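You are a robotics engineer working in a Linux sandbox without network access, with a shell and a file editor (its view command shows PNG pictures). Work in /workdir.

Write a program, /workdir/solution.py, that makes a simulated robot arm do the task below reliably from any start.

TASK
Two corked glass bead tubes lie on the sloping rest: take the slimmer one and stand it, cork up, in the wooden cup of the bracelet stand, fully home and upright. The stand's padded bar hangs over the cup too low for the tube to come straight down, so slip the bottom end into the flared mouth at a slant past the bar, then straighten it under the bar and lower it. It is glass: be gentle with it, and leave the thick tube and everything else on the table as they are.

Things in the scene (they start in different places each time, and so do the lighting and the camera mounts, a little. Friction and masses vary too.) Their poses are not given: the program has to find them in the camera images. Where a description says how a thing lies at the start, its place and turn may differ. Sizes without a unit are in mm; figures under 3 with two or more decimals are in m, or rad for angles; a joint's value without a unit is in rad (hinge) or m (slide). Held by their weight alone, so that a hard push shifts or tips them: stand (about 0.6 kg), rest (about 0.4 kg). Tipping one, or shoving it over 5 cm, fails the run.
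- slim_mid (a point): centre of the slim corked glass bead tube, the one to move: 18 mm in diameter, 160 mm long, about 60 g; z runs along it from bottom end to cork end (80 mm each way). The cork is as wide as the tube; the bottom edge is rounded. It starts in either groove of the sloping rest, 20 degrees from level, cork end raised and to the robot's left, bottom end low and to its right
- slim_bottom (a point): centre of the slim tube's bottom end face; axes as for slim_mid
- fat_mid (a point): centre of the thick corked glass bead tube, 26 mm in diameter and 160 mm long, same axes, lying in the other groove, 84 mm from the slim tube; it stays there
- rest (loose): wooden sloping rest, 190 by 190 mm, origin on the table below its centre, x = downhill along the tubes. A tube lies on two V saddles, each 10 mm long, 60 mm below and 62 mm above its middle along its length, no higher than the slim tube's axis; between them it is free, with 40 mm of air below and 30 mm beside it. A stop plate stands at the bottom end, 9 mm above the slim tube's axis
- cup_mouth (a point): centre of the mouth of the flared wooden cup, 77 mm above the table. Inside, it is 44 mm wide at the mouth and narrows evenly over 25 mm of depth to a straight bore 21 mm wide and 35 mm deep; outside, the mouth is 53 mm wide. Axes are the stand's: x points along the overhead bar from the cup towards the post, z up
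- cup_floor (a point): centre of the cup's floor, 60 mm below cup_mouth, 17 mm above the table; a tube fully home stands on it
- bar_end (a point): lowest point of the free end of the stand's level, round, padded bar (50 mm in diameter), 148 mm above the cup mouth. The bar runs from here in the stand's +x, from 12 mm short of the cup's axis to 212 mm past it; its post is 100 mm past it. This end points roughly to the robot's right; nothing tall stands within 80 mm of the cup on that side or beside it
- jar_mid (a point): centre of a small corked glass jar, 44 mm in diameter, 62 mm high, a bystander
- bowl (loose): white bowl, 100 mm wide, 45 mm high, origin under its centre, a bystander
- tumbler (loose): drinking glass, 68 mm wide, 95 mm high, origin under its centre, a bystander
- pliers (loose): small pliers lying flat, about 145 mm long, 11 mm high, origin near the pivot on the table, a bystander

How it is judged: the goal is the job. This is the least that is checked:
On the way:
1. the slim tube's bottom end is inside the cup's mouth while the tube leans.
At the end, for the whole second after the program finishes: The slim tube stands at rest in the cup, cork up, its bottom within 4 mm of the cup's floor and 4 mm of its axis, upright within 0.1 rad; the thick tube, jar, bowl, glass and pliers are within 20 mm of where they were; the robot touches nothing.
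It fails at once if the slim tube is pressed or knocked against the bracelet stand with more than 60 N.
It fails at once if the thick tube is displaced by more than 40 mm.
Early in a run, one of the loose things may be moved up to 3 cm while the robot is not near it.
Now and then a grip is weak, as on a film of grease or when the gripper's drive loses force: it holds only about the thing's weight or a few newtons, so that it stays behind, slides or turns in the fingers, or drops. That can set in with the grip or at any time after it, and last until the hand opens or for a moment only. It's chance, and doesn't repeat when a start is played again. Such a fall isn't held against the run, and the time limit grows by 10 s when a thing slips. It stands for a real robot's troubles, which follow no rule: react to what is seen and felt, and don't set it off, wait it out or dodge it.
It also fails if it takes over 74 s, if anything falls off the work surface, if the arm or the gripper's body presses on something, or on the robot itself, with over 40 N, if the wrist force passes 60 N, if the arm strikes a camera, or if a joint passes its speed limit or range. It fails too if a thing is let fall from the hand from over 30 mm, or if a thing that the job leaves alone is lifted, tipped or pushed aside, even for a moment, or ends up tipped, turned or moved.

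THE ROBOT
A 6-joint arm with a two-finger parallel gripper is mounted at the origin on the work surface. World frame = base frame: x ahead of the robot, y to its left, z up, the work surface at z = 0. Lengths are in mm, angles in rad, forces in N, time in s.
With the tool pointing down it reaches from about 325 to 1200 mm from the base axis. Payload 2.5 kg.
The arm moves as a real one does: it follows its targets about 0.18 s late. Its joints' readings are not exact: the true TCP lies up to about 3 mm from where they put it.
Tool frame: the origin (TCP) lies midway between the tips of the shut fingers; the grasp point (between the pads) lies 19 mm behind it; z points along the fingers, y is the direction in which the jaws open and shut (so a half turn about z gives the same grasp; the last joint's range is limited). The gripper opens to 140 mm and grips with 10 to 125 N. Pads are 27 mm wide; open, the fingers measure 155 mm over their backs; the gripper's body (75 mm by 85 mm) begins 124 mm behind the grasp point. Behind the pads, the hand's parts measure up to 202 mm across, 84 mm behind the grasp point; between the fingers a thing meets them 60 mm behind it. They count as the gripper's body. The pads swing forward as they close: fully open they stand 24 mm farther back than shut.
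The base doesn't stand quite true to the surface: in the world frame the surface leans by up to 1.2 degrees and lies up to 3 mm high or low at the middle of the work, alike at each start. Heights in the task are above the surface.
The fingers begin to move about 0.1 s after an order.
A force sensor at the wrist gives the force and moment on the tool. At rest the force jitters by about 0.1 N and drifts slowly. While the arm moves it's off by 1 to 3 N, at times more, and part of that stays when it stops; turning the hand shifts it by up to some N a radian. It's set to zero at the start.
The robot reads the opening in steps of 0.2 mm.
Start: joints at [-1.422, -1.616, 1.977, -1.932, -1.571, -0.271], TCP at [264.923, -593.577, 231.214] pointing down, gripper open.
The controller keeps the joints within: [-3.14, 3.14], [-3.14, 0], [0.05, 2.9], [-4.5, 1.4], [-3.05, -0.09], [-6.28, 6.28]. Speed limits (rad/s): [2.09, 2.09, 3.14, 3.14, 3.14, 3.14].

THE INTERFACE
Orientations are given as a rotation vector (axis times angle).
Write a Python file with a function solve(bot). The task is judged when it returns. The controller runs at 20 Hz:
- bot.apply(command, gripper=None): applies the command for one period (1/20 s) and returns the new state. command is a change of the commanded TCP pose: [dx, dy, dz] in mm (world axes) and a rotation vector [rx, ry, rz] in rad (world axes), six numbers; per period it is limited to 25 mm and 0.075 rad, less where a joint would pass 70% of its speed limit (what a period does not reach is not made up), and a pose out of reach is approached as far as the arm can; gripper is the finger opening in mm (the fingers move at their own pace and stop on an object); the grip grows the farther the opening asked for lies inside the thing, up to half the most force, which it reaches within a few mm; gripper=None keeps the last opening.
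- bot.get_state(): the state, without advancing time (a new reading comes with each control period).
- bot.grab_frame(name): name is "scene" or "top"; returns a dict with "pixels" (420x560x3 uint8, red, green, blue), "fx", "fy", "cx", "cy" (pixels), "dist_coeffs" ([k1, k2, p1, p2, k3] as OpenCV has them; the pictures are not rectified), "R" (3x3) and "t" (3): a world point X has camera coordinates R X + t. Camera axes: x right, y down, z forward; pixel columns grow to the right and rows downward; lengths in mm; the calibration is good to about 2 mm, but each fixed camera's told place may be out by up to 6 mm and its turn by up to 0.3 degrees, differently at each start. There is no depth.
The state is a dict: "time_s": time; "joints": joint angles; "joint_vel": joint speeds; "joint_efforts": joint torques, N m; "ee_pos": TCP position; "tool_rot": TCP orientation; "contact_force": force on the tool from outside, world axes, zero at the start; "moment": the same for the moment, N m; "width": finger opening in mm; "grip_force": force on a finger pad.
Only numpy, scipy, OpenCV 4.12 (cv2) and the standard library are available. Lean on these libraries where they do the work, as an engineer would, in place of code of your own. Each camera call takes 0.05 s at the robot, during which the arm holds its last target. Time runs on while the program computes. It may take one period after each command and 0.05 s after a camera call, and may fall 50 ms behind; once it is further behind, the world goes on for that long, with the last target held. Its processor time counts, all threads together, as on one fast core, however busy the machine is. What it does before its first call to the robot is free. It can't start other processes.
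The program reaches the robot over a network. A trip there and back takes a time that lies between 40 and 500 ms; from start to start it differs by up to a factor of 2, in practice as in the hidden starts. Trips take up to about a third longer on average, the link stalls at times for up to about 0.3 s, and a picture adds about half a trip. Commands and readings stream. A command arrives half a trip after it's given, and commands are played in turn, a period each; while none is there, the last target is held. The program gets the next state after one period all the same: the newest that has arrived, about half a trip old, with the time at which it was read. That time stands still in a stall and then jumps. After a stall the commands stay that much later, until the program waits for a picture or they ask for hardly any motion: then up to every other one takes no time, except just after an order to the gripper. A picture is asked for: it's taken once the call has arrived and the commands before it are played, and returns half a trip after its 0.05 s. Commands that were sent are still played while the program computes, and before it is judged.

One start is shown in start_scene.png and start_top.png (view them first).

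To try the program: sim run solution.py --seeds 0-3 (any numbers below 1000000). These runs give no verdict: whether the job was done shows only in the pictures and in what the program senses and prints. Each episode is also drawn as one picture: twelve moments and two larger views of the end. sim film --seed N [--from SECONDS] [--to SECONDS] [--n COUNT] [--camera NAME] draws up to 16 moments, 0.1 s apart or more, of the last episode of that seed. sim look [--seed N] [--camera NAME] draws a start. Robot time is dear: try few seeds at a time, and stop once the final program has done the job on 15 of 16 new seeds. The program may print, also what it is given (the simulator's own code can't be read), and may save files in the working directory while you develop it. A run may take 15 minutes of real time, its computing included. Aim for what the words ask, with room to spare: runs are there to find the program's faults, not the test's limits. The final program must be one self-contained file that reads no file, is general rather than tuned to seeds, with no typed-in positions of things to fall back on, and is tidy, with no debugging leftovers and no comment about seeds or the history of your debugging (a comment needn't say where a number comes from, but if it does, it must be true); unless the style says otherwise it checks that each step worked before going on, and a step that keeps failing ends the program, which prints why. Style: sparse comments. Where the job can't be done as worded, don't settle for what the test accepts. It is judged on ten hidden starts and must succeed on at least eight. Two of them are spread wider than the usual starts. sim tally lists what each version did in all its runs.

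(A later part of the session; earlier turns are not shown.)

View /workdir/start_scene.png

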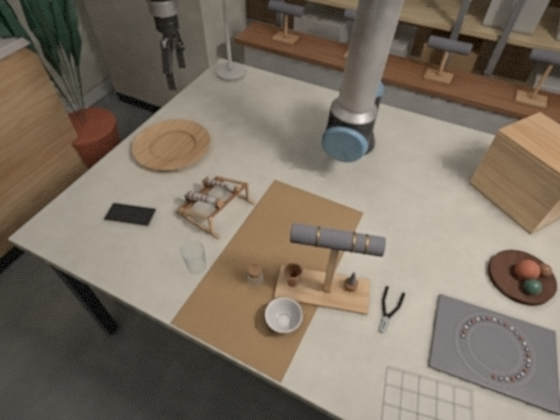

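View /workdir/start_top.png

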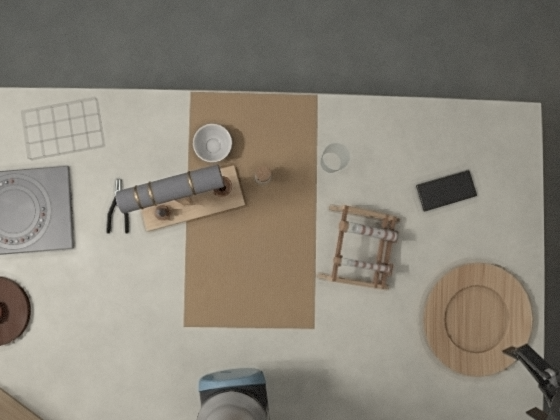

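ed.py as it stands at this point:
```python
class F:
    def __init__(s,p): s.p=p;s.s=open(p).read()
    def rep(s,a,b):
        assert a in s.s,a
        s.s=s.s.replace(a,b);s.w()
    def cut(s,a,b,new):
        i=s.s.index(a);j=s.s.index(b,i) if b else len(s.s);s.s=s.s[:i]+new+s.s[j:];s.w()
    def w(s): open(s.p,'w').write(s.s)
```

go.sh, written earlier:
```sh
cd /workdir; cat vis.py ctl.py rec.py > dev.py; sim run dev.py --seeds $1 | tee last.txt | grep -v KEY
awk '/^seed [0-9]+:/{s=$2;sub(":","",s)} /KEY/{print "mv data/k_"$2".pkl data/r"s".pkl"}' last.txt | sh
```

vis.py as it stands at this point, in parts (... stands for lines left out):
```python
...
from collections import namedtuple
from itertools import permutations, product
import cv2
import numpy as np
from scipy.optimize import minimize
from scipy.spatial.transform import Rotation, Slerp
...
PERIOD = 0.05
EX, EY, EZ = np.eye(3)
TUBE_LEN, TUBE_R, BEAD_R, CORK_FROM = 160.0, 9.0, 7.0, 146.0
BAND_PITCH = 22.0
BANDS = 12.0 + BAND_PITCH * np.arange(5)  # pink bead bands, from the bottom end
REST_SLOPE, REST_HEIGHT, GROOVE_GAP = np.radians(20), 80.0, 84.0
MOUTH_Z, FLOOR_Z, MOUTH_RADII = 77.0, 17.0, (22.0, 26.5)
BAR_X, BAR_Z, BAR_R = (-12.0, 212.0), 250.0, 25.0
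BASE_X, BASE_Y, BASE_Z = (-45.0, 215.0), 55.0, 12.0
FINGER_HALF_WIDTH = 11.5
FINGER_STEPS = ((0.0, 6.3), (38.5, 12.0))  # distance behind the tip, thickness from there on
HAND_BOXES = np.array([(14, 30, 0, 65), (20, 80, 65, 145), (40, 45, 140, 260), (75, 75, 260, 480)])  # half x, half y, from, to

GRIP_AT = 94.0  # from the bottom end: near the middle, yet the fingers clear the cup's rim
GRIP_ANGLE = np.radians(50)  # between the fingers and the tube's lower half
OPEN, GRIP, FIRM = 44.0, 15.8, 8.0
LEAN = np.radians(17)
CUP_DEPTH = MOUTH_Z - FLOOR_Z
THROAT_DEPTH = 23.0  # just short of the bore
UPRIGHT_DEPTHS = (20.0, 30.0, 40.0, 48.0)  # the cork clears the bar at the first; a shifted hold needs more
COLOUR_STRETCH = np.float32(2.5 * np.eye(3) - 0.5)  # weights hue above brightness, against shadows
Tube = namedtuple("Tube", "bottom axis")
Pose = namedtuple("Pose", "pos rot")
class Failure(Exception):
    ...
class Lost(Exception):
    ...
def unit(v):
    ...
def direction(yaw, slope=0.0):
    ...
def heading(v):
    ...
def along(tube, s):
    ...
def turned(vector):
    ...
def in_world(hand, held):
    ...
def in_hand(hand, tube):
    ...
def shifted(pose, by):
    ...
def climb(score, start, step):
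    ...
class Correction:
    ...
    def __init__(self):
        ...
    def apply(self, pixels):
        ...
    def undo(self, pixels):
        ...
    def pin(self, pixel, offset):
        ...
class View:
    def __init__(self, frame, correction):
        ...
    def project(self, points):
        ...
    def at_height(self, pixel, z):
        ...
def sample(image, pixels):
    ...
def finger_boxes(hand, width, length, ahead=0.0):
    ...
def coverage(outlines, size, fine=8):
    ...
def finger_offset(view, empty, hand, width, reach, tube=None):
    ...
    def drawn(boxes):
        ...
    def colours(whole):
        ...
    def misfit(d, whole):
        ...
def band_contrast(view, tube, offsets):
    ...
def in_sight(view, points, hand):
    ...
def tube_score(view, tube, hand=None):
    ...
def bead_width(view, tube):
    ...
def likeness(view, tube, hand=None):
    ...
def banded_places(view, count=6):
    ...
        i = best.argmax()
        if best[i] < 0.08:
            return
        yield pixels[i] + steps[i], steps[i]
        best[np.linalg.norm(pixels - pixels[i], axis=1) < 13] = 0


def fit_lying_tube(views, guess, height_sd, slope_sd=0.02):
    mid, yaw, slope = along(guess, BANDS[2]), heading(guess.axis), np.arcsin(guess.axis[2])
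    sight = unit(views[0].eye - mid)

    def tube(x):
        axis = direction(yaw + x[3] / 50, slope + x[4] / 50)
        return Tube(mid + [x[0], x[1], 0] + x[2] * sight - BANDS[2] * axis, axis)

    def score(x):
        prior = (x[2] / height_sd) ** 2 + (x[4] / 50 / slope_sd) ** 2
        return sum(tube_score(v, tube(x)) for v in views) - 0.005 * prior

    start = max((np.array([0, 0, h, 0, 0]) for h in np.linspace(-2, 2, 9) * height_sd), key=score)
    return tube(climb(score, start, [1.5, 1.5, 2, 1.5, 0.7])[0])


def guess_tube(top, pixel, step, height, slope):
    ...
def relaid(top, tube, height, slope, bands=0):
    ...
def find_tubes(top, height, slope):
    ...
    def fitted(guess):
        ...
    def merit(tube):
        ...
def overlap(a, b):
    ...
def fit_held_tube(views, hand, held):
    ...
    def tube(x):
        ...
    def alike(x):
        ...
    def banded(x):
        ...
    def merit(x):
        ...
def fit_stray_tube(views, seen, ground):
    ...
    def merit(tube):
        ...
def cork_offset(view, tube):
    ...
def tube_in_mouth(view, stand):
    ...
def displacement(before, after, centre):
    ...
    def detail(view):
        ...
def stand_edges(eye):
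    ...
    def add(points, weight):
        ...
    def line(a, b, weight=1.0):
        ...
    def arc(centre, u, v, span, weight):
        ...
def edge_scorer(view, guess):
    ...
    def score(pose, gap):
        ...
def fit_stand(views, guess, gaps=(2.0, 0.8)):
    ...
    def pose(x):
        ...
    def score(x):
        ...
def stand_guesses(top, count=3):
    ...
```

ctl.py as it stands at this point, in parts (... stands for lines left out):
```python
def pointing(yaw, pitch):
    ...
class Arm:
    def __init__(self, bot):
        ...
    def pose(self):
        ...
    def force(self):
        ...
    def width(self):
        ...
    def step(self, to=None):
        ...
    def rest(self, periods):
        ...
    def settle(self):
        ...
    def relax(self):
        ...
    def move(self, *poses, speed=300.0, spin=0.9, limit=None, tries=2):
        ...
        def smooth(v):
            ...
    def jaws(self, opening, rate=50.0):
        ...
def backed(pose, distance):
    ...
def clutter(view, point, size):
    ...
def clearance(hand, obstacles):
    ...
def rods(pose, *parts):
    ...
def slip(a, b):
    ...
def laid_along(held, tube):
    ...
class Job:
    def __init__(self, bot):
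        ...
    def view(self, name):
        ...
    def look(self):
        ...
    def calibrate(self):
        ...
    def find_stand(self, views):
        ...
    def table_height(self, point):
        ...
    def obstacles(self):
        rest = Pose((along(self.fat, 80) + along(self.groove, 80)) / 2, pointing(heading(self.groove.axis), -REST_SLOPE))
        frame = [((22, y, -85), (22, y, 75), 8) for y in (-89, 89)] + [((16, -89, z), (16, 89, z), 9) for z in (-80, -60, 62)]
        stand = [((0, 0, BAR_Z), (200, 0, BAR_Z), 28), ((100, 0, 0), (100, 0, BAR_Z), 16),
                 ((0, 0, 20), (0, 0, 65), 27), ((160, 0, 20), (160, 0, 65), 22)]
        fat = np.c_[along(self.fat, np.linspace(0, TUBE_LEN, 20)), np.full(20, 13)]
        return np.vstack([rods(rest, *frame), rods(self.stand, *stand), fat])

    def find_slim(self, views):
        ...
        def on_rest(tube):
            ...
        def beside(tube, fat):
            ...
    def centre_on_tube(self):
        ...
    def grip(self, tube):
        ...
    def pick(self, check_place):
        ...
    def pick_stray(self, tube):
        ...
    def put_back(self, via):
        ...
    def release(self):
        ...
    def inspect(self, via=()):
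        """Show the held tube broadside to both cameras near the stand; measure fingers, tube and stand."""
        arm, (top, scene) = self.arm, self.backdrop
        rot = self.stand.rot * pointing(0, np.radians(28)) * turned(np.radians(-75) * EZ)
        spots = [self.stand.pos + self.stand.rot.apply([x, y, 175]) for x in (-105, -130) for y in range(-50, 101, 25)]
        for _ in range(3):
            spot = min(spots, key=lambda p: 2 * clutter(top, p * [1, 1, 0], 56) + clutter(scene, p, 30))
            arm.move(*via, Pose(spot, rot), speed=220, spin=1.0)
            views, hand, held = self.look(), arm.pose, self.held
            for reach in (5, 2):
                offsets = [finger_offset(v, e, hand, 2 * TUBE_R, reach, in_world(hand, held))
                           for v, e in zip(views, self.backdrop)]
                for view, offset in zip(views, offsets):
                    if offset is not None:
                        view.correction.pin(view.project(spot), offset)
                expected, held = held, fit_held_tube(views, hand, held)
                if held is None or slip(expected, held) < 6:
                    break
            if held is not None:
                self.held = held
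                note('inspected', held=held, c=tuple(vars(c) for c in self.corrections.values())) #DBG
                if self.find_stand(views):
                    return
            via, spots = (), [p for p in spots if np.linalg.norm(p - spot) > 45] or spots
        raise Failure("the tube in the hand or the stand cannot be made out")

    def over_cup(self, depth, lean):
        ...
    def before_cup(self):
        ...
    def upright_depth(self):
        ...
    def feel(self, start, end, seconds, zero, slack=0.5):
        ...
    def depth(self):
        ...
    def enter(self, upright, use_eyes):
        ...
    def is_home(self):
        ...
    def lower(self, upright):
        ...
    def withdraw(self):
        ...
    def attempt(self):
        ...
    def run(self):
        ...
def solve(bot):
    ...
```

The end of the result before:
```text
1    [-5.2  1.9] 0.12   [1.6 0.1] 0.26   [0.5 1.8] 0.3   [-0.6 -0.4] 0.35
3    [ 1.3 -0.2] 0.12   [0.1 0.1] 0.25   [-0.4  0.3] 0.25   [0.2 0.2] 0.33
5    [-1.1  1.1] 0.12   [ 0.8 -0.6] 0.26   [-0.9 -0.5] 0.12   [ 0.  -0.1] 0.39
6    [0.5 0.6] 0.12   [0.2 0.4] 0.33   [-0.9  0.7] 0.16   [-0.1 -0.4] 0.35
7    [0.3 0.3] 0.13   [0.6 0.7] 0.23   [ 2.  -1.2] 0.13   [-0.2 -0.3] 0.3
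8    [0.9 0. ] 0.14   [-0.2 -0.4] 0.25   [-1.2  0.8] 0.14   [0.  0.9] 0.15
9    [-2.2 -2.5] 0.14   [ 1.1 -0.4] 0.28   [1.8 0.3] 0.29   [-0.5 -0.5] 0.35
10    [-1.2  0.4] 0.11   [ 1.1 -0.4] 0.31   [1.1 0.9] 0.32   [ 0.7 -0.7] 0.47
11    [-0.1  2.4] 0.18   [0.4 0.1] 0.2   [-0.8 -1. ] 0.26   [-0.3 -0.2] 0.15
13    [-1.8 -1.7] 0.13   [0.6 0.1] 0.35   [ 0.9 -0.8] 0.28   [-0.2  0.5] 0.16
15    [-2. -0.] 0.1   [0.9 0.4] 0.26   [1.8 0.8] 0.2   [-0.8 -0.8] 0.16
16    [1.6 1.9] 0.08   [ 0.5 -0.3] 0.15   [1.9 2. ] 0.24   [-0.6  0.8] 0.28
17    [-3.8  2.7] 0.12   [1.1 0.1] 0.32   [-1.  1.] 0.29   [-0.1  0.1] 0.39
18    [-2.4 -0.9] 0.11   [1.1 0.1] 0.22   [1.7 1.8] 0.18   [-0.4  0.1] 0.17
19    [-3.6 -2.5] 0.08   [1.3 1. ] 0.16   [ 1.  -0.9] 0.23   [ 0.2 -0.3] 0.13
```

```bash
cd /workdir; python3 - <<'E'
from ed import F
f=F('vis.py');c=F('ctl.py')
f.rep("HAND_BOXES = ","# Fingers, linkage, body, wrist: half sizes in x and y, nearest and farthest distance behind the TCP.\nHAND_BOXES = ");f.rep("  # half x, half y, from, to","")
f.rep("height_sd, slope_sd=0.02):",'height_sd, slope_sd=0.02):\n    """Refine a guess by the bands; its height and slope count as priors."""')
c.rep("for y in (-89, 89)] + [((16","for y in (-89, 89)]\n        frame += [((16")
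c.rep("for x in (-105, -130) for y","\n                 for x in (-105, -130) for y");c.rep("175]) \n","175])\n")
E
cat vis.py ctl.py | grep -v '#DBG' > solution.py; python3 -m pyflakes solution.py; awk 'length>120' solution.py; wc -l solution.py; sed -n '/^# ---- Arm/,$p' solution.py
```

```bash
cd /workdir; sleep 2; sim run solution.py --seeds 100-107
```

```text
    layers = [(cv2.GaussianBlur(sample(top.log, top.project(np.dstack([grid, np.full((n, n), z)]))), (0, 0), 0.7), xs, y)
        rest = Pose((along(self.fat, 80) + along(self.groove, 80)) / 2, pointing(heading(self.groove.axis), -REST_SLOPE))
1037 solution.py
# ---- Arm ----

def pointing(yaw, pitch):
    """Hand with level jaws whose fingers point along yaw, pitched down."""
    z, y = direction(yaw, -pitch), direction(yaw + np.pi / 2)
    return Rotation.from_matrix(np.c_[np.cross(y, z), y, z])


class Arm:
    def __init__(self, bot):
        self.bot = bot
        self.state = bot.get_state()
        self.target = self.pose
        self.opening = None
        self.holding = False
        self.empty_for = 0

    @property
    def pose(self):
        return Pose(np.array(self.state["ee_pos"]), turned(self.state["tool_rot"]))

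    @property
    def force(self):
        return np.array(self.state["contact_force"])

    @property
    def width(self):
        return self.state["width"]

    def step(self, to=None):
        to = to or self.target
        change = np.r_[to.pos - self.target.pos, (to.rot * self.target.rot.inv()).as_rotvec()]
        self.state = self.bot.apply(change, self.opening)
        self.target = to
        empty = self.holding and self.state["grip_force"] < 0.3 and self.width < GRIP + 0.6
        self.empty_for = self.empty_for + 1 if empty else 0
        if self.empty_for > 3:
            raise Lost("the tube slipped out of the fingers")

    def rest(self, periods):
        """Hold still; returns the mean force."""
        forces = []
        for _ in range(periods):
            self.step()
            forces.append(self.force)
        return np.mean(forces, axis=0)

    def settle(self):
        for i in range(30):
            self.step()
            off = np.linalg.norm(self.pose.pos - self.target.pos)
            off += 100 * (self.pose.rot * self.target.rot.inv()).magnitude()
            if i > 2 and off < 0.6:
                break
        if off > 3:
            self.target = self.pose
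        return off <= 3

    def relax(self):
        """Take the target back to where the hand is, so that it stops pressing."""
        start, goal = self.target, self.pose
        turn = (goal.rot * start.rot.inv()).as_rotvec()
        count = int(max(np.linalg.norm(goal.pos - start.pos) / 12, np.linalg.norm(turn) / 0.04)) + 1
        for k in np.linspace(0, 1, count + 1)[1:]:
            self.step(Pose(start.pos + k * (goal.pos - start.pos), turned(k * turn) * start.rot))
        self.rest(10)

    def move(self, *poses, speed=300.0, spin=0.9, limit=None, tries=2):
        """Run smoothly past the poses to the last one; False if the force changed by more than limit."""
        poses = [self.target, *poses]
        legs = [max(np.linalg.norm(b.pos - a.pos) / speed, (b.rot * a.rot.inv()).magnitude() / spin, 1e-3)
                for a, b in zip(poses, poses[1:])]
        knots = np.r_[0, np.cumsum(legs)]
        times = np.linspace(0, knots[-1], int(knots[-1] / PERIOD) + 2)
        window = np.hanning(13) / np.hanning(13).sum()

        def smooth(v):
            return v[0] + np.cumsum(np.convolve(np.diff(v), window))

        path = np.transpose([smooth(np.interp(times, knots, [p.pos[k] for p in poses])) for k in range(3)])
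        rots = Slerp(knots, Rotation.concatenate([p.rot for p in poses]))(np.clip(smooth(times), 0, knots[-1]))
        zero, pressed = self.rest(3) if limit else 0, 0
        for i, pos in enumerate(path):
            self.step(Pose(pos, rots[i]))
            pressed = 0.6 * pressed + 0.4 * (self.force - zero)
            if limit and np.linalg.norm(pressed) > limit:
                self.relax()
                return False
        if self.settle():
            return True
        if tries <= 1:
            raise Failure("the arm does not reach its target")
        return self.move(poses[-1], speed=speed / 2, spin=spin / 2, limit=limit or 8, tries=tries - 1)

    def jaws(self, opening, rate=50.0):
        start = self.width
        for width in np.linspace(start, opening, int(abs(opening - start) / rate / PERIOD) + 2)[1:]:
            self.opening = width
            self.step()
        self.rest(9)


# ---- The job ----

def backed(pose, distance):
    return shifted(pose, pose.rot.apply(-distance * EZ))


def clutter(view, point, size):
    return cv2.getRectSubPix(view.log, (size, size), tuple(view.project(point))).std(axis=(0, 1)).mean()


def clearance(hand, obstacles):
    """Least gap between the hand and spheres given as rows of x, y, z, radius."""
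    x, y, z = hand.rot.inv().apply(obstacles[:, :3] - hand.pos).T[..., None]
    half_x, half_y, front, back = HAND_BOXES.T
    outside = np.maximum([np.abs(x) - half_x, np.abs(y) - half_y, np.maximum(z + front, -z - back)], 0)
    return (np.linalg.norm(outside, axis=0) - obstacles[:, 3:]).min()


def rods(pose, *parts):
    return np.vstack([np.c_[pose.pos + pose.rot.apply(np.linspace(a, b, 20)), np.full(20, r)] for a, b, r in parts])


def slip(a, b):
    return np.linalg.norm(along(a, [0, TUBE_LEN]) - along(b, [0, TUBE_LEN]), axis=1).max()


def laid_along(held, tube):
    """Hand pose, from above, that puts the held tube where tube is."""
    rot = pointing(heading(tube.axis), np.arccos(held.axis[2]) - np.arcsin(tube.axis[2]))
    return Pose(tube.bottom - rot.apply(held.bottom), rot)


class Job:
    def __init__(self, bot):
        self.bot = bot
        self.arm = Arm(bot)
        self.corrections = {"top": Correction(), "scene": Correction()}
        self.lookout = self.backdrop = self.stand = self.fat = self.groove = self.held = None

    def view(self, name):
        return View(self.bot.grab_frame(name), self.corrections[name])

    def look(self):
        return [self.view(name) for name in self.corrections]

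    def calibrate(self):
        """Show the shut fingertips to both cameras beside the rest, and correct the cameras by them."""
        arm = self.arm
        empty = self.look()
        tubes = find_tubes(empty[0], REST_HEIGHT, REST_SLOPE)
        if not tubes:
            raise Failure("no bead tube is in sight")
        low = np.mean([t.bottom for t in tubes[:2]], axis=0)
        spots = [np.array([max(low[0] + x, 430), max(low[1] - y, -520), 160])
                 for x in range(-100, 101, 25) for y in (60, 90, 120)]
        arm.opening = 0
        for _ in range(3):
            spot = min(spots, key=lambda p: sum(clutter(v, p, 28) for v in empty))
            self.lookout = Pose(spot, pointing(np.pi / 2, np.radians(50)))
            arm.move(self.lookout)
            views = self.look()
            offsets = [finger_offset(v, e, arm.pose, arm.width, 8) for v, e in zip(views, empty)]
            if all(d is not None for d in offsets):
                for view, offset in zip(views, offsets):
                    view.correction.pin(view.project(spot), offset)
                return views
            spots = [p for p in spots if abs(p[0] - spot[0]) > 40] or spots
        raise Failure("the fingertips cannot be made out in the pictures")

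    def find_stand(self, views):
        guesses = [*stand_guesses(views[0]), *([self.stand] if self.stand else [])]
        rough, _ = max((fit_stand(views, g) for g in guesses), key=lambda f: f[1])
        stand, score = max((fit_stand(views, shifted(rough, rough.rot.apply(x * EX)), gaps=(1.2, 0.8))
                            for x in (-3, 0, 3)), key=lambda f: f[1])
        found = score > 0.23 and abs(stand.pos[2]) < 28
        if found:
            self.stand = stand
        return found

    def table_height(self, point):
        """The table leans as the stand does, and is near zero height in the middle of the work."""
        up = self.stand.rot.apply(EZ)
        middle = (2 * self.stand.pos + self.lookout.pos) / 3
        return -up[:2] @ (point - middle)[:2] / up[2]

    def obstacles(self):
        rest = Pose((along(self.fat, 80) + along(self.groove, 80)) / 2, pointing(heading(self.groove.axis), -REST_SLOPE))
        frame = [((22, y, -85), (22, y, 75), 8) for y in (-89, 89)]
        frame += [((16, -89, z), (16, 89, z), 9) for z in (-80, -60, 62)]
        stand = [((0, 0, BAR_Z), (200, 0, BAR_Z), 28), ((100, 0, 0), (100, 0, BAR_Z), 16),
                 ((0, 0, 20), (0, 0, 65), 27), ((160, 0, 20), (160, 0, 65), 22)]
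        fat = np.c_[along(self.fat, np.linspace(0, TUBE_LEN, 20)), np.full(20, 13)]
        return np.vstack([rods(rest, *frame), rods(self.stand, *stand), fat])

    def find_slim(self, views):
        """The slim tube, and how it lies: "groove", "table" (flat and in full view) or "unsure"."""
        top = views[0]

        def on_rest(tube):
            height = REST_HEIGHT + self.table_height(along(tube, TUBE_LEN / 2))
            return fit_lying_tube(views, relaid(top, tube, height, REST_SLOPE), 1.5)

        def beside(tube, fat):
            gap = along(tube, BANDS[2]) - along(fat, BANDS[2])
            ahead = direction(heading(fat.axis))
            return (tube.axis @ fat.axis > np.cos(0.08) and abs(gap @ ahead) < 14
                    and abs(abs(gap @ np.cross(EZ, ahead)) - GROOVE_GAP) < 5)

        tubes = find_tubes(top, REST_HEIGHT, REST_SLOPE)
        for slim, fat in permutations(tubes, 2):
            if beside(slim, fat) and bead_width(top, slim) < bead_width(top, fat):
                self.groove, self.fat = on_rest(slim), on_rest(fat)
                return self.groove, "groove"
        if self.groove is None:
            raise Lost("the two tubes on the rest cannot be made out")
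        for tube in map(on_rest, tubes):
            if slip(tube, self.groove) < 9:
                self.groove = tube
                return tube, "groove"
        strays = [fit_stray_tube(views, t, self.table_height(along(t, TUBE_LEN / 2)))
                  for t in tubes + find_tubes(top, TUBE_R, 0.0)
                  if bead_width(top, t) < 18 and np.linalg.norm(
                      top.project(along(t, BANDS[2])) - top.project(along(self.fat, BANDS[2]))) > 5]
        if not strays:
            raise Lost("the slim tube is nowhere in sight")
        tube, merit = max(strays, key=lambda f: f[1])
        mid = along(tube, TUBE_LEN / 2)
        lying = self.table_height(mid) + TUBE_R
        x, y, _ = in_hand(self.stand, Tube(along(tube, np.linspace(0, TUBE_LEN, 9)), tube.axis)).bottom.T
        flat = mid[2] < lying + 22 and not np.any((x > BASE_X[0]) & (x < BASE_X[1]) & (abs(y) < BASE_Y))
        if flat:
            tube = relaid(top, tube, lying, 0.0)
        return tube, "table" if flat and merit > 2.3 else "unsure"

    def centre_on_tube(self):
        """Close softly and move towards the finger that touches first, so that gripping does not shove the rest."""
        arm = self.arm
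        across, zero = arm.target.rot.apply(EY), arm.rest(4)
        for opening in np.r_[np.arange(arm.width, 28, -1.6), np.arange(28, 19.5, -0.4), [19.5] * 5]:
            arm.opening = opening
            arm.step()
            push = (arm.force - zero) @ across
            if abs(push) > (0.45 if arm.width < 29 else 0.8):
                arm.opening = arm.width
                arm.step(shifted(arm.target, np.sign(push) * min(arm.width / 2 - TUBE_R, 8) * across))
                arm.rest(5)
                return

    def grip(self, tube):
        arm = self.arm
        for _ in range(2):
            arm.jaws(GRIP, 35)
            for _ in range(10):
                if arm.state["grip_force"] > FIRM:
                    if arm.width > 2 * TUBE_R + 4:
                        raise Lost("the fingers closed on something too thick")
                    arm.holding, self.held = True, in_hand(arm.pose, tube)
                    return
                arm.step()
            arm.jaws(30)
        raise Lost("the fingers got no firm grip")

    def pick(self, check_place):
        """Grip the tube in its groove, the hand tilted so that it will pass under the bar."""
        arm, tube = self.arm, self.groove
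        rot = pointing(heading(tube.axis), np.pi - GRIP_ANGLE - np.arcsin(tube.axis[2]))
        grasp = Pose(along(tube, GRIP_AT) + rot.apply(19 * EZ), rot)
        hover = backed(grasp, 65)
        arm.opening = OPEN
        if check_place:
            arm.move(shifted(hover, 50 * EZ), hover, spin=1.15)
            if displacement(self.backdrop, self.look(), (along(tube, 70) + along(self.fat, 70)) / 2 - 15 * EZ) > 2.5:
                raise Lost("the rest has moved")
        else:
            arm.move(shifted(arm.target, 25 * EZ), shifted(grasp, 30 * EZ), speed=120, limit=8)
        if not arm.move(grasp, speed=70, limit=4):
            raise Lost("the fingers met something on the way to the tube")
        self.centre_on_tube()
        self.grip(tube)

    def pick_stray(self, tube):
        """Pick a fallen tube up from above and bring it over the rest."""
        arm, obstacles = self.arm, self.obstacles()
        options = []
        for s, tilt in product(range(50, 111, 10), (-15, 0, 15, 30)):
            pose = Pose(along(tube, s), pointing(heading(tube.axis), np.radians(90 + tilt) - np.arcsin(tube.axis[2])))
            room = min(clearance(backed(pose, d), obstacles) for d in (-8, 30, 60))
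            options.append((min(room, 15) - abs(s - 80) / 10 - abs(tilt) / 5, room, pose))
        _, room, grasp = max(options, key=lambda o: o[0])
        if room < 0:
            raise Failure("the fallen tube lies where the hand cannot get at it")
        hover = backed(grasp, max(60, 170 - grasp.pos[2]))
        # Half the turn is made on the way, so that the wrist unwinds the way it wound up.
        turn = (heading(tube.axis) + np.pi / 2) % (2 * np.pi) - np.pi
        between = Pose(along(self.groove, 80) + 120 * EZ, pointing(np.pi / 2 + turn / 2, np.pi / 2))
        route = [between, hover]
        if min(clearance(Pose(p, hover.rot), obstacles) for p in np.linspace(between.pos, hover.pos, 12)) < 0:
            route = [Pose(np.append(p.pos[:2], BAR_Z + 80), p.rot) for p in route] + [hover]
        arm.opening = 36
        arm.move(*route, backed(grasp, 30), spin=1.2)
        down, corner = -grasp.rot.apply(EZ)[2], 13.5 * abs(grasp.rot.apply(EX)[2])
        reach = min(14, (grasp.pos[2] - corner - self.table_height(grasp.pos) - 0.5) / down)
        if not arm.move(backed(grasp, 5 - reach), speed=25, limit=2.5):
            raise Lost("the fingers met something on the way to the fallen tube")
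        if not arm.move(backed(grasp, -reach), speed=3, limit=1.5):
            arm.step(backed(arm.target, 1.5))
        self.grip(tube)
        if not arm.move(backed(grasp, 30), speed=100, limit=6):
            raise Lost("the fallen tube is caught on something")
        return route[::-1]

    def put_back(self, via):
        """Lay the held tube in its groove again, to be gripped afresh."""
        arm = self.arm
        place = laid_along(self.held, Tube(along(self.groove, 4), self.groove.axis))
        if clearance(place, self.obstacles()) < 0:
            raise Failure("the tube sits in the fingers so that it fits neither the cup nor the rest")
        if arm.move(*via, shifted(place, 100 * EZ), shifted(place, 25 * EZ), speed=200, spin=1.2, limit=7):
            arm.move(shifted(place, EZ), speed=15, limit=1.5)
        if np.linalg.norm(arm.pose.pos - place.pos) > 9:
            raise Failure("the tube does not go back into its groove")
        self.release()

    def release(self):
        self.arm.holding = False
        self.arm.jaws(OPEN - 6)

    def inspect(self, via=()):
        """Show the held tube broadside to both cameras near the stand; measure fingers, tube and stand."""
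        arm, (top, scene) = self.arm, self.backdrop
        rot = self.stand.rot * pointing(0, np.radians(28)) * turned(np.radians(-75) * EZ)
        spots = [self.stand.pos + self.stand.rot.apply([x, y, 175])
                 for x in (-105, -130) for y in range(-50, 101, 25)]
        for _ in range(3):
            spot = min(spots, key=lambda p: 2 * clutter(top, p * [1, 1, 0], 56) + clutter(scene, p, 30))
            arm.move(*via, Pose(spot, rot), speed=220, spin=1.0)
            views, hand, held = self.look(), arm.pose, self.held
            for reach in (5, 2):
                offsets = [finger_offset(v, e, hand, 2 * TUBE_R, reach, in_world(hand, held))
                           for v, e in zip(views, self.backdrop)]
                for view, offset in zip(views, offsets):
                    if offset is not None:
                        view.correction.pin(view.project(spot), offset)
                expected, held = held, fit_held_tube(views, hand, held)
                if held is None or slip(expected, held) < 6:
                    break
            if held is not None:
                self.held = held
                if self.find_stand(views):
                    return
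            via, spots = (), [p for p in spots if np.linalg.norm(p - spot) > 45] or spots
        raise Failure("the tube in the hand or the stand cannot be made out")

    def over_cup(self, depth, lean):
        """Hand pose that puts the tube's bottom this deep in the cup, its cork leaning away from the post."""
        rot = self.stand.rot * pointing(0, np.arctan2(-self.held.axis[2], -self.held.axis[0]) - lean)
        bottom = [min(depth + 8, 0) * np.tan(lean), 0, MOUTH_Z - depth]
        return Pose(self.stand.pos + self.stand.rot.apply(bottom) - rot.apply(self.held.bottom), rot)

    def before_cup(self):
        return shifted(self.over_cup(-35, LEAN), self.stand.rot.apply(-20 * EX))

    def upright_depth(self):
        """Least depth at which the tube, held as it is, can be upright with the hand clear of bar and rim."""
        edges = rods(self.stand, ((BAR_X[0], 0, BAR_Z - BAR_R), (BAR_X[0], 0, BAR_Z + BAR_R), 3),
                     ((-26, 0, MOUTH_Z), (26, 0, MOUTH_Z), 0))
        for depth in UPRIGHT_DEPTHS:
            path = [(0, LEAN), *np.linspace((THROAT_DEPTH, LEAN), (depth, 0), 4), (CUP_DEPTH - 4, 0)]
            poses = [self.before_cup()] + [self.over_cup(*p) for p in path]
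            if poses[0].rot.apply(EZ)[2] < -0.15 and min(clearance(p, edges) for p in poses) > 2:
                return depth
        return None

    def feel(self, start, end, seconds, zero, slack=0.5):
        """Go from one (depth, lean) to another, giving way to side forces; False if stopped short."""
        arm = self.arm
        start, end = np.array(start), np.array(end)
        force, done, origin, read_at = np.zeros(3), 0.0, self.stand.pos, [None] * 2
        for _ in range(int((seconds + 5) / PERIOD)):
            link_stalled = arm.state["time_s"] == read_at[-2]
            read_at.append(arm.state["time_s"])
            force = 0.6 * force + 0.4 * (arm.force - zero)
            side = np.linalg.norm(force[:2])
            if force[2] > 2 + side or force[2] < -3 or side > 6 or np.linalg.norm(self.stand.pos - origin) > 9:
                break
            if not link_stalled:
                give = np.clip((side - slack) / 0.6, 0, 1)
                self.stand = shifted(self.stand, 3.5 * PERIOD * give * force * [1, 1, 0] / max(side, slack))
                done = min(done + (1 - 0.9 * give) * PERIOD / seconds, 1)
            arm.step(self.over_cup(*start + done * (end - start)))
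            if done == 1:
                return True
        arm.relax()
        return False

    def depth(self):
        return MOUTH_Z - in_hand(self.stand, in_world(self.arm.pose, self.held)).bottom[2]

    def enter(self, upright, use_eyes):
        """Slip the bottom end into the mouth at a slant and straighten the tube under the bar."""
        arm = self.arm
        if not arm.move(self.before_cup(), speed=150, spin=1.0, limit=7):
            return False
        if use_eyes and abs(cork_offset(self.view("scene"), in_world(arm.pose, self.held))) > 9:
            return False
        if (arm.move(self.over_cup(0, LEAN), speed=40, limit=3)
                and (not use_eyes or tube_in_mouth(self.view("scene"), self.stand))):
            zero = arm.rest(5)
            if self.feel((0, LEAN), (THROAT_DEPTH, LEAN), 2.5, zero):
                if self.feel((THROAT_DEPTH, LEAN), (upright, 0), upright / 10, zero, slack=1.0):
                    return True
                arm.move(self.over_cup(THROAT_DEPTH - 7, LEAN), spin=0.2, limit=8)
        arm.move(self.over_cup(-55, LEAN), speed=60, limit=8)
        return False

    def is_home(self):
        views = self.look()
        stand, _ = fit_stand(views, self.stand)
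        home = in_world(stand, Tube(FLOOR_Z * EZ, EZ))
        return tube_in_mouth(views[1], stand) and abs(cork_offset(views[1], home)) < 13

    def lower(self, upright):
        """Lower the upright tube until it meets the floor, which comes early if it has slid in the fingers."""
        arm, start, near, stops = self.arm, upright, CUP_DEPTH - 5, [np.inf]
        for _ in range(4):
            arm.rest(8)
            zero = arm.rest(5)
            if self.feel((start, 0), (near, 0), (near - start) / 7, zero):
                self.feel((near, 0), (CUP_DEPTH + 9, 0), 6.0, zero)
            stops.append(self.depth())
            if stops[-1] > near - 2 or abs(stops[-1] - stops[-2]) < 1.5:
                return
            start = max(stops[-1] - 5, upright - 2)
            arm.move(self.over_cup(start, 0), speed=15, limit=10)
        raise Failure("the tube does not go down into the cup")

    def withdraw(self):
        self.release()
        self.arm.move(backed(self.arm.target, 80), speed=150, limit=10)

    def attempt(self):
        arm = self.arm
        if not self.find_stand(self.backdrop):
            raise Lost("the bracelet stand cannot be made out")
        tube, where = self.find_slim(self.backdrop)
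        if where != "groove":
            way_back = self.pick_stray(tube)
            if where == "unsure":
                self.inspect(way_back)
                way_back = []
            self.put_back(way_back)
        self.pick(check_place=where == "groove")
        self.inspect([shifted(arm.target, 100 * EZ)])
        use_eyes = True
        for _ in range(4):
            upright = self.upright_depth()
            if upright is None:
                print("The tube has shifted too far in the fingers; gripping it afresh.")
                self.put_back([])
                self.pick(check_place=False)
                self.inspect([shifted(arm.target, 100 * EZ)])
            elif self.enter(upright, use_eyes):
                self.lower(upright)
                return
            else:
                print("The tube is not entering the cup as planned; measuring again.")
                before = self.held
                self.inspect()
                use_eyes = slip(before, self.held) > 4
        raise Failure("the tube does not go into the cup's mouth")

    def run(self):
        arm = self.arm
        self.backdrop = self.calibrate()
        for _ in range(4):
            try:
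                self.attempt()
                trouble = "the tube is not seen standing in the cup"
            except Lost as lost:
                trouble = str(lost)
            arm.holding = False
            if self.held is not None and np.linalg.norm((arm.pose.pos - self.stand.pos)[:2]) < 80:
                self.withdraw()
                if self.is_home():
                    return
            elif arm.state["grip_force"] > 0.3:
                self.release()
            print(f"Looking again: {trouble}.")
            lift = max(190 - arm.target.pos[2], 0) * EZ
            arm.move(shifted(arm.target, lift), shifted(self.lookout, 30 * EZ), speed=350, spin=1.1)
            self.backdrop = self.look()
        raise Failure(trouble)


def solve(bot):
    try:
        Job(bot).run()
        print("The slim tube stands in the cup.")
    except Failure as failure:
        print(f"Stopped: {failure}.")
```

```text
seed 100: ran (39.43 s, 2.73 s of it while the program computed)
  peaks (forces smoothed over 0.04 s; joint_speed as a share of its limit): {'wrist_N': 13.35, 'joint_speed': 0.43}
  printed:
    The slim tube stands in the cup.
seed 101: ran (41.05 s, 2.67 s of it while the program computed)
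  peaks (forces smoothed over 0.04 s; joint_speed as a share of its limit): {'wrist_N': 12.01, 'joint_speed': 0.38}
  printed:
    The slim tube stands in the cup.
seed 102: ran (38.33 s, 2.56 s of it while the program computed)
  peaks (forces smoothed over 0.04 s; joint_speed as a share of its limit): {'wrist_N': 15.75, 'joint_speed': 0.42}
  printed:
    The slim tube stands in the cup.
seed 103: ran (43.69 s, 2.86 s of it while the program computed)
  peaks (forces smoothed over 0.04 s; joint_speed as a share of its limit): {'wrist_N': 11.52, 'joint_speed': 0.4}
  printed:
    The slim tube stands in the cup.
seed 104: ran (39.94 s, 2.73 s of it while the program computed)
  peaks (forces smoothed over 0.04 s; joint_speed as a share of its limit): {'wrist_N': 12.89, 'joint_speed': 0.33}
  printed:
    The slim tube stands in the cup.
seed 105: ran (42.35 s, 2.71 s of it while the program computed)
  peaks (forces smoothed over 0.04 s; joint_speed as a share of its limit): {'wrist_N': 14.83, 'joint_speed': 0.41}
  printed:
    The slim tube stands in the cup.
seed 106: ran (39.93 s, 2.62 s of it while the program computed)
  peaks (forces smoothed over 0.04 s; joint_speed as a share of its limit): {'wrist_N': 10.59, 'joint_speed': 0.42}
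  printed:
    The slim tube stands in the cup.
seed 107: ran (38.38 s, 2.6 s of it while the program computed)
  peaks (forces smoothed over 0.04 s; joint_speed as a share of its limit): {'wrist_N': 33.81, 'joint_speed': 0.37}
  printed:
    The slim tube stands in the cup.
seed 100 drawn, picture: /workdir/pics/film_45_100.png
seed 101 drawn, picture: /workdir/pics/film_45_101.png
seed 102 drawn, picture: /workdir/pics/film_45_102.png
seed 103 drawn, picture: /workdir/pics/film_45_103.png
seed 104 drawn, picture: /workdir/pics/film_45_104.png
seed 105 drawn, picture: /workdir/pics/film_45_105.png
seed 106 drawn, picture: /workdir/pics/film_45_106.png
seed 107 drawn, picture: /workdir/pics/film_45_107.png
8 run
```

```bash
cd /workdir; cat > ends.py <<'E'
import cv2,sys,numpy as np
ims=[cv2.putText(cv2.imread(p)[800:1090,720:1160].copy(),p.split('_')[-1][:-4],(5,20),0,.7,(0,0,255),2) for p in sys.argv[1:]]
while len(ims)%4:ims.append(ims[0]*0)
cv2.imwrite('b.png',np.vstack([np.hstack(ims[i:i+4]) for i in range(0,len(ims),4)]))
E
python3 ends.py pics/film_45_10?.png; grep -E '^(def|class) ' solution.py | cut -d'(' -f1 | sort | uniq -d; wc -l vis.py ctl.py; bash go.sh 107 "" 'displ'
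```

View /workdir/b.png

```text
  538 vis.py
  515 ctl.py
 1053 total
seed 107: ran (38.45 s, 2.75 s of it while the program computed)
  peaks (forces smoothed over 0.04 s; joint_speed as a share of its limit): {'wrist_N': 29.32, 'joint_speed': 0.37}
  printed:
      finger [ 1.56 -0.16] 0.13
      finger [-1.05  1.19] 0.26
    3.3 stand pos=[516.4  187.93  -5.51] e=[116.61   0.97  -0.48] sc=0.44
    3.3 tube tube=.. prior=76.3 mid=[ 579.75 -280.05   77.05] yaw=102.64 sc=[0.49 0.22] w=[13.5 20. ]
    11.5 centred by=-1.86 push=-1.16
    12.4 closed held=.. f=[-0.86  0.94  1.83] g=25.04
      finger [ 1.05 -0.25] 0.24
      finger [-0.99 -1.22] 0.39
      held [-2.9 -0.1  0.7] [1.59, 1.58, 1.38, 1.41] [0.71, 0.61] [0.2  0.07]
    15.8 inspected held=.. c=..
    15.8 stand pos=[503.41 167.43 -10.04] e=[116.99   0.61  -0.55] sc=0.41
    15.8 upright d=20.0
      cork -5.0 0.24
      mouth [0.71 0.17 0.86]
    25.1 felt end=[23.   0.3] gave=[0. 0. 0.] f=[-0.03  0.32 -0.03]
    27.4 felt end=[20.  0.] gave=[-0.79 -0.28  0.  ] f=[ 0.66 -0.69 -0.19]
    33.1 felt end=[55.  0.] gave=[-0.02  0.01  0.  ] f=[ 0.34 -0.34  0.61]
    33.8 stopped depth=53.63 gave=[0. 0. 0.] f=[-0.6  -0.54  6.99]
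      mouth [0.66 0.21 0.75]
      cork 2.0 0.41
    The slim tube stands in the cup.
seed 107 drawn, picture: /workdir/pics/film_46_107.png
1 run
```

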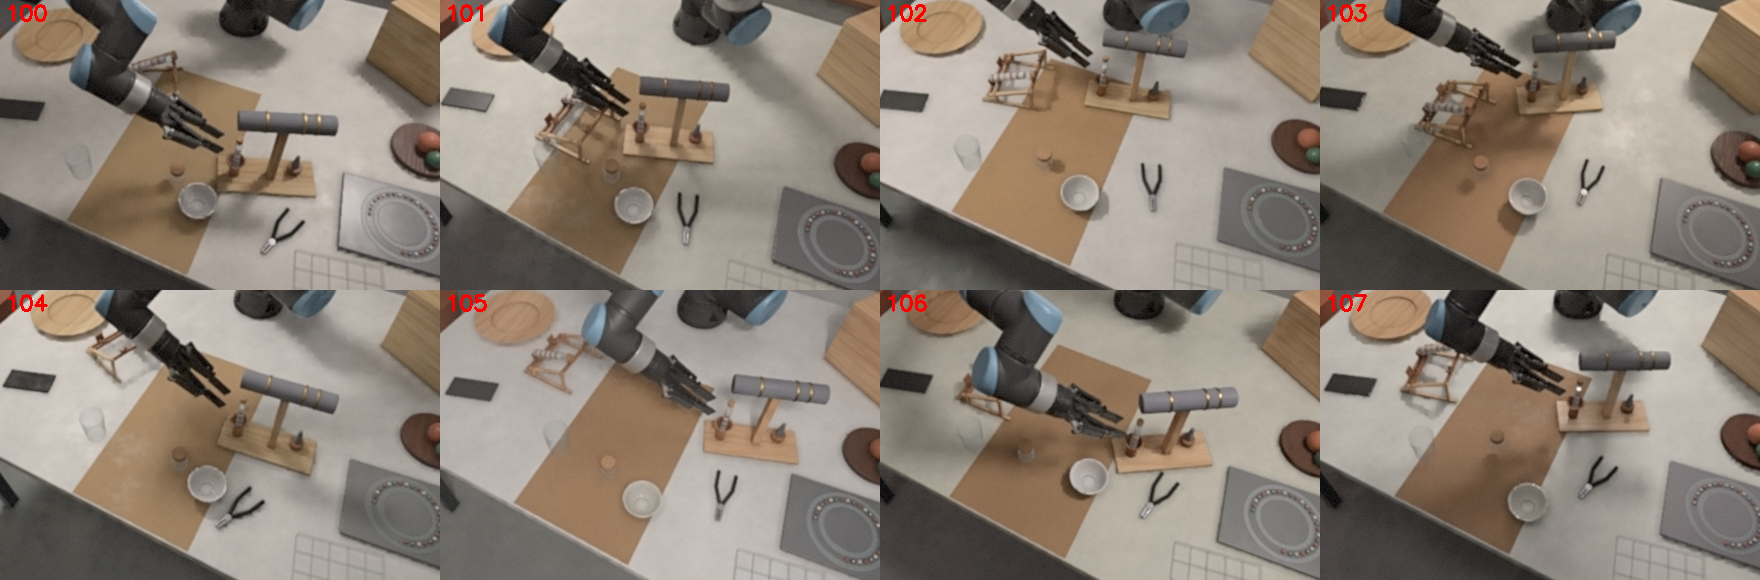

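```bash
cd /workdir; python3 - <<'E'
from ed import F
f=F('vis.py');c=F('ctl.py')
c.rep("            self.stand = stand\n","""            # The cameras give the height no better than the table being near z = 0 does: take the mean.
            sight = views[0].eye - stand.pos
            self.stand = shifted(stand, -stand.pos[2] / 2 * sight / sight[2])
""")
c.rep("upright, CUP_DEPTH - 5,","upright, CUP_DEPTH - 8,")
c.rep("(CUP_DEPTH + 9, 0), 6.0","(CUP_DEPTH + 9, 0), 7.0")
c.rep("        rest = Pose((along(self.fat, 80) + along(self.groove, 80)) / 2, pointing(","        middle = (along(self.fat, TUBE_LEN / 2) + along(self.groove, TUBE_LEN / 2)) / 2\n        rest = Pose(middle, pointing(")
f.rep("    layers = [(cv2.GaussianBlur(sample(top.log, top.project(np.dstack([grid, np.full((n, n), z)]))), (0, 0), 0.7), xs, y)\n              for z, xs, y in ((BAR_Z, BAR_X, BAR_R), (BASE_Z, BASE_X, BASE_Y))]\n","""
    def rectified(z):
        return cv2.GaussianBlur(sample(top.log, top.project(np.dstack([grid, np.full((n, n), z)]))), (0, 0), 0.7)

    layers = [(rectified(BAR_Z), BAR_X, BAR_R), (rectified(BASE_Z), BASE_X, BASE_Y)]
""")
E
cat vis.py ctl.py | grep -v '#DBG' > solution.py; python3 -m pyflakes solution.py; sim run solution.py --seeds 200-207
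```

```text
seed 200: ran (40.29 s, 2.68 s of it while the program computed)
  peaks (forces smoothed over 0.04 s; joint_speed as a share of its limit): {'wrist_N': 10.4, 'joint_speed': 0.36}
  printed:
    The slim tube stands in the cup.
seed 201: ran (41.8 s, 2.73 s of it while the program computed)
  peaks (forces smoothed over 0.04 s; joint_speed as a share of its limit): {'wrist_N': 11.56, 'joint_speed': 0.35}
  printed:
    The slim tube stands in the cup.
seed 202: ran (43.58 s, 2.59 s of it while the program computed)
  peaks (forces smoothed over 0.04 s; joint_speed as a share of its limit): {'wrist_N': 17.39, 'joint_speed': 0.43}
  printed:
    The slim tube stands in the cup.
seed 203: ran (41.56 s, 2.61 s of it while the program computed)
  peaks (forces smoothed over 0.04 s; joint_speed as a share of its limit): {'wrist_N': 14.89, 'joint_speed': 0.46}
  printed:
    The slim tube stands in the cup.
seed 204: ran (41.03 s, 2.72 s of it while the program computed)
  peaks (forces smoothed over 0.04 s; joint_speed as a share of its limit): {'wrist_N': 10.99, 'joint_speed': 0.38}
  printed:
    The slim tube stands in the cup.
seed 205: ran (42.88 s, 2.97 s of it while the program computed)
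  peaks (forces smoothed over 0.04 s; joint_speed as a share of its limit): {'wrist_N': 14.5, 'joint_speed': 0.33}
  printed:
    The slim tube stands in the cup.
seed 206: ran (40.83 s, 2.43 s of it while the program computed)
  peaks (forces smoothed over 0.04 s; joint_speed as a share of its limit): {'wrist_N': 17.27, 'joint_speed': 0.38}
  printed:
    The slim tube stands in the cup.
seed 207: ran (42.58 s, 2.74 s of it while the program computed)
  peaks (forces smoothed over 0.04 s; joint_speed as a share of its limit): {'wrist_N': 16.91, 'joint_speed': 0.42}
  printed:
    The slim tube stands in the cup.
seed 200 drawn, picture: /workdir/pics/film_54_200.png
seed 201 drawn, picture: /workdir/pics/film_54_201.png
seed 202 drawn, picture: /workdir/pics/film_54_202.png
seed 203 drawn, picture: /workdir/pics/film_54_203.png
seed 204 drawn, picture: /workdir/pics/film_54_204.png
seed 205 drawn, picture: /workdir/pics/film_54_205.png
seed 206 drawn, picture: /workdir/pics/film_54_206.png
seed 207 drawn, picture: /workdir/pics/film_54_207.png
8 run
```

```bash
cd /workdir; sim run solution.py --seeds 208-215; python3 ends.py pics/film_*_2[01]?.png; sim tally | tail -8
```

View /workdir/b.png

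```text
seed 208: ran (42.84 s, 3.02 s of it while the program computed)
  peaks (forces smoothed over 0.04 s; joint_speed as a share of its limit): {'wrist_N': 11.88, 'joint_speed': 0.38}
  printed:
    The slim tube stands in the cup.
seed 209: ran (41.77 s, 2.53 s of it while the program computed)
  peaks (forces smoothed over 0.04 s; joint_speed as a share of its limit): {'wrist_N': 13.63, 'joint_speed': 0.48}
  printed:
    The slim tube stands in the cup.
seed 210: ran (54.18 s, 3.99 s of it while the program computed)
  peaks (forces smoothed over 0.04 s; joint_speed as a share of its limit): {'wrist_N': 12.79, 'joint_speed': 0.41}
  printed:
    Looking again: the tube slipped out of the fingers.
    The slim tube stands in the cup.
seed 211: ran (40.74 s, 2.79 s of it while the program computed)
  peaks (forces smoothed over 0.04 s; joint_speed as a share of its limit): {'wrist_N': 11.34, 'joint_speed': 0.44}
  printed:
    The slim tube stands in the cup.
seed 212: ran (40.72 s, 2.85 s of it while the program computed)
  peaks (forces smoothed over 0.04 s; joint_speed as a share of its limit): {'wrist_N': 10.57, 'joint_speed': 0.36}
  printed:
    The slim tube stands in the cup.
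seed 213: ran (40.77 s, 2.51 s of it while the program computed)
  peaks (forces smoothed over 0.04 s; joint_speed as a share of its limit): {'wrist_N': 10.38, 'joint_speed': 0.38}
  printed:
    The slim tube stands in the cup.
seed 214: ran (41.52 s, 2.82 s of it while the program computed)
  peaks (forces smoothed over 0.04 s; joint_speed as a share of its limit): {'wrist_N': 11.8, 'joint_speed': 0.43}
  printed:
    The slim tube stands in the cup.
seed 215: ran (40.73 s, 2.75 s of it while the program computed)
  peaks (forces smoothed over 0.04 s; joint_speed as a share of its limit): {'wrist_N': 12.38, 'joint_speed': 0.42}
  printed:
    The slim tube stands in the cup.
seed 208 drawn, picture: /workdir/pics/film_62_208.png
seed 209 drawn, picture: /workdir/pics/film_62_209.png
seed 210 drawn, picture: /workdir/pics/film_62_210.png
seed 211 drawn, picture: /workdir/pics/film_62_211.png
seed 212 drawn, picture: /workdir/pics/film_62_212.png
seed 213 drawn, picture: /workdir/pics/film_62_213.png
seed 214 drawn, picture: /workdir/pics/film_62_214.png
seed 215 drawn, picture: /workdir/pics/film_62_215.png
8 run
version 13, dev.py: 1 runs, on seeds 14; peak wrist force 3 N, highest fall 73 mm, largest shift of a thing to be left alone 1 mm
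version 14, dev.py: 1 runs, on seeds 13; peak wrist force 4 N, highest fall 0 mm, largest shift of a thing to be left alone 0 mm
version 15, dev.py: 1 runs, on seeds 15; peak wrist force 4 N, highest fall 0 mm, largest shift of a thing to be left alone 26 mm
version 16, dev.py: 1 runs, on seeds 13; peak wrist force 10 N, highest fall 0 mm, largest shift of a thing to be left alone 0 mm
version 17, dev.py: 5 runs, on seeds 15-19; peak wrist force 17 N, highest fall 0 mm, largest shift of a thing to be left alone 29 mm
version 18, solution.py: 8 runs, on seeds 100-107; peak wrist force 34 N, highest fall 0 mm, largest shift of a thing to be left alone 2 mm
version 19, dev.py: 1 runs, on seeds 107; peak wrist force 29 N, highest fall 0 mm, largest shift of a thing to be left alone 0 mm
version 20, solution.py as it stands: 16 runs, on seeds 200-215; peak wrist force 17 N, highest fall 0 mm, largest shift of a thing to be left alone 2 mm
```

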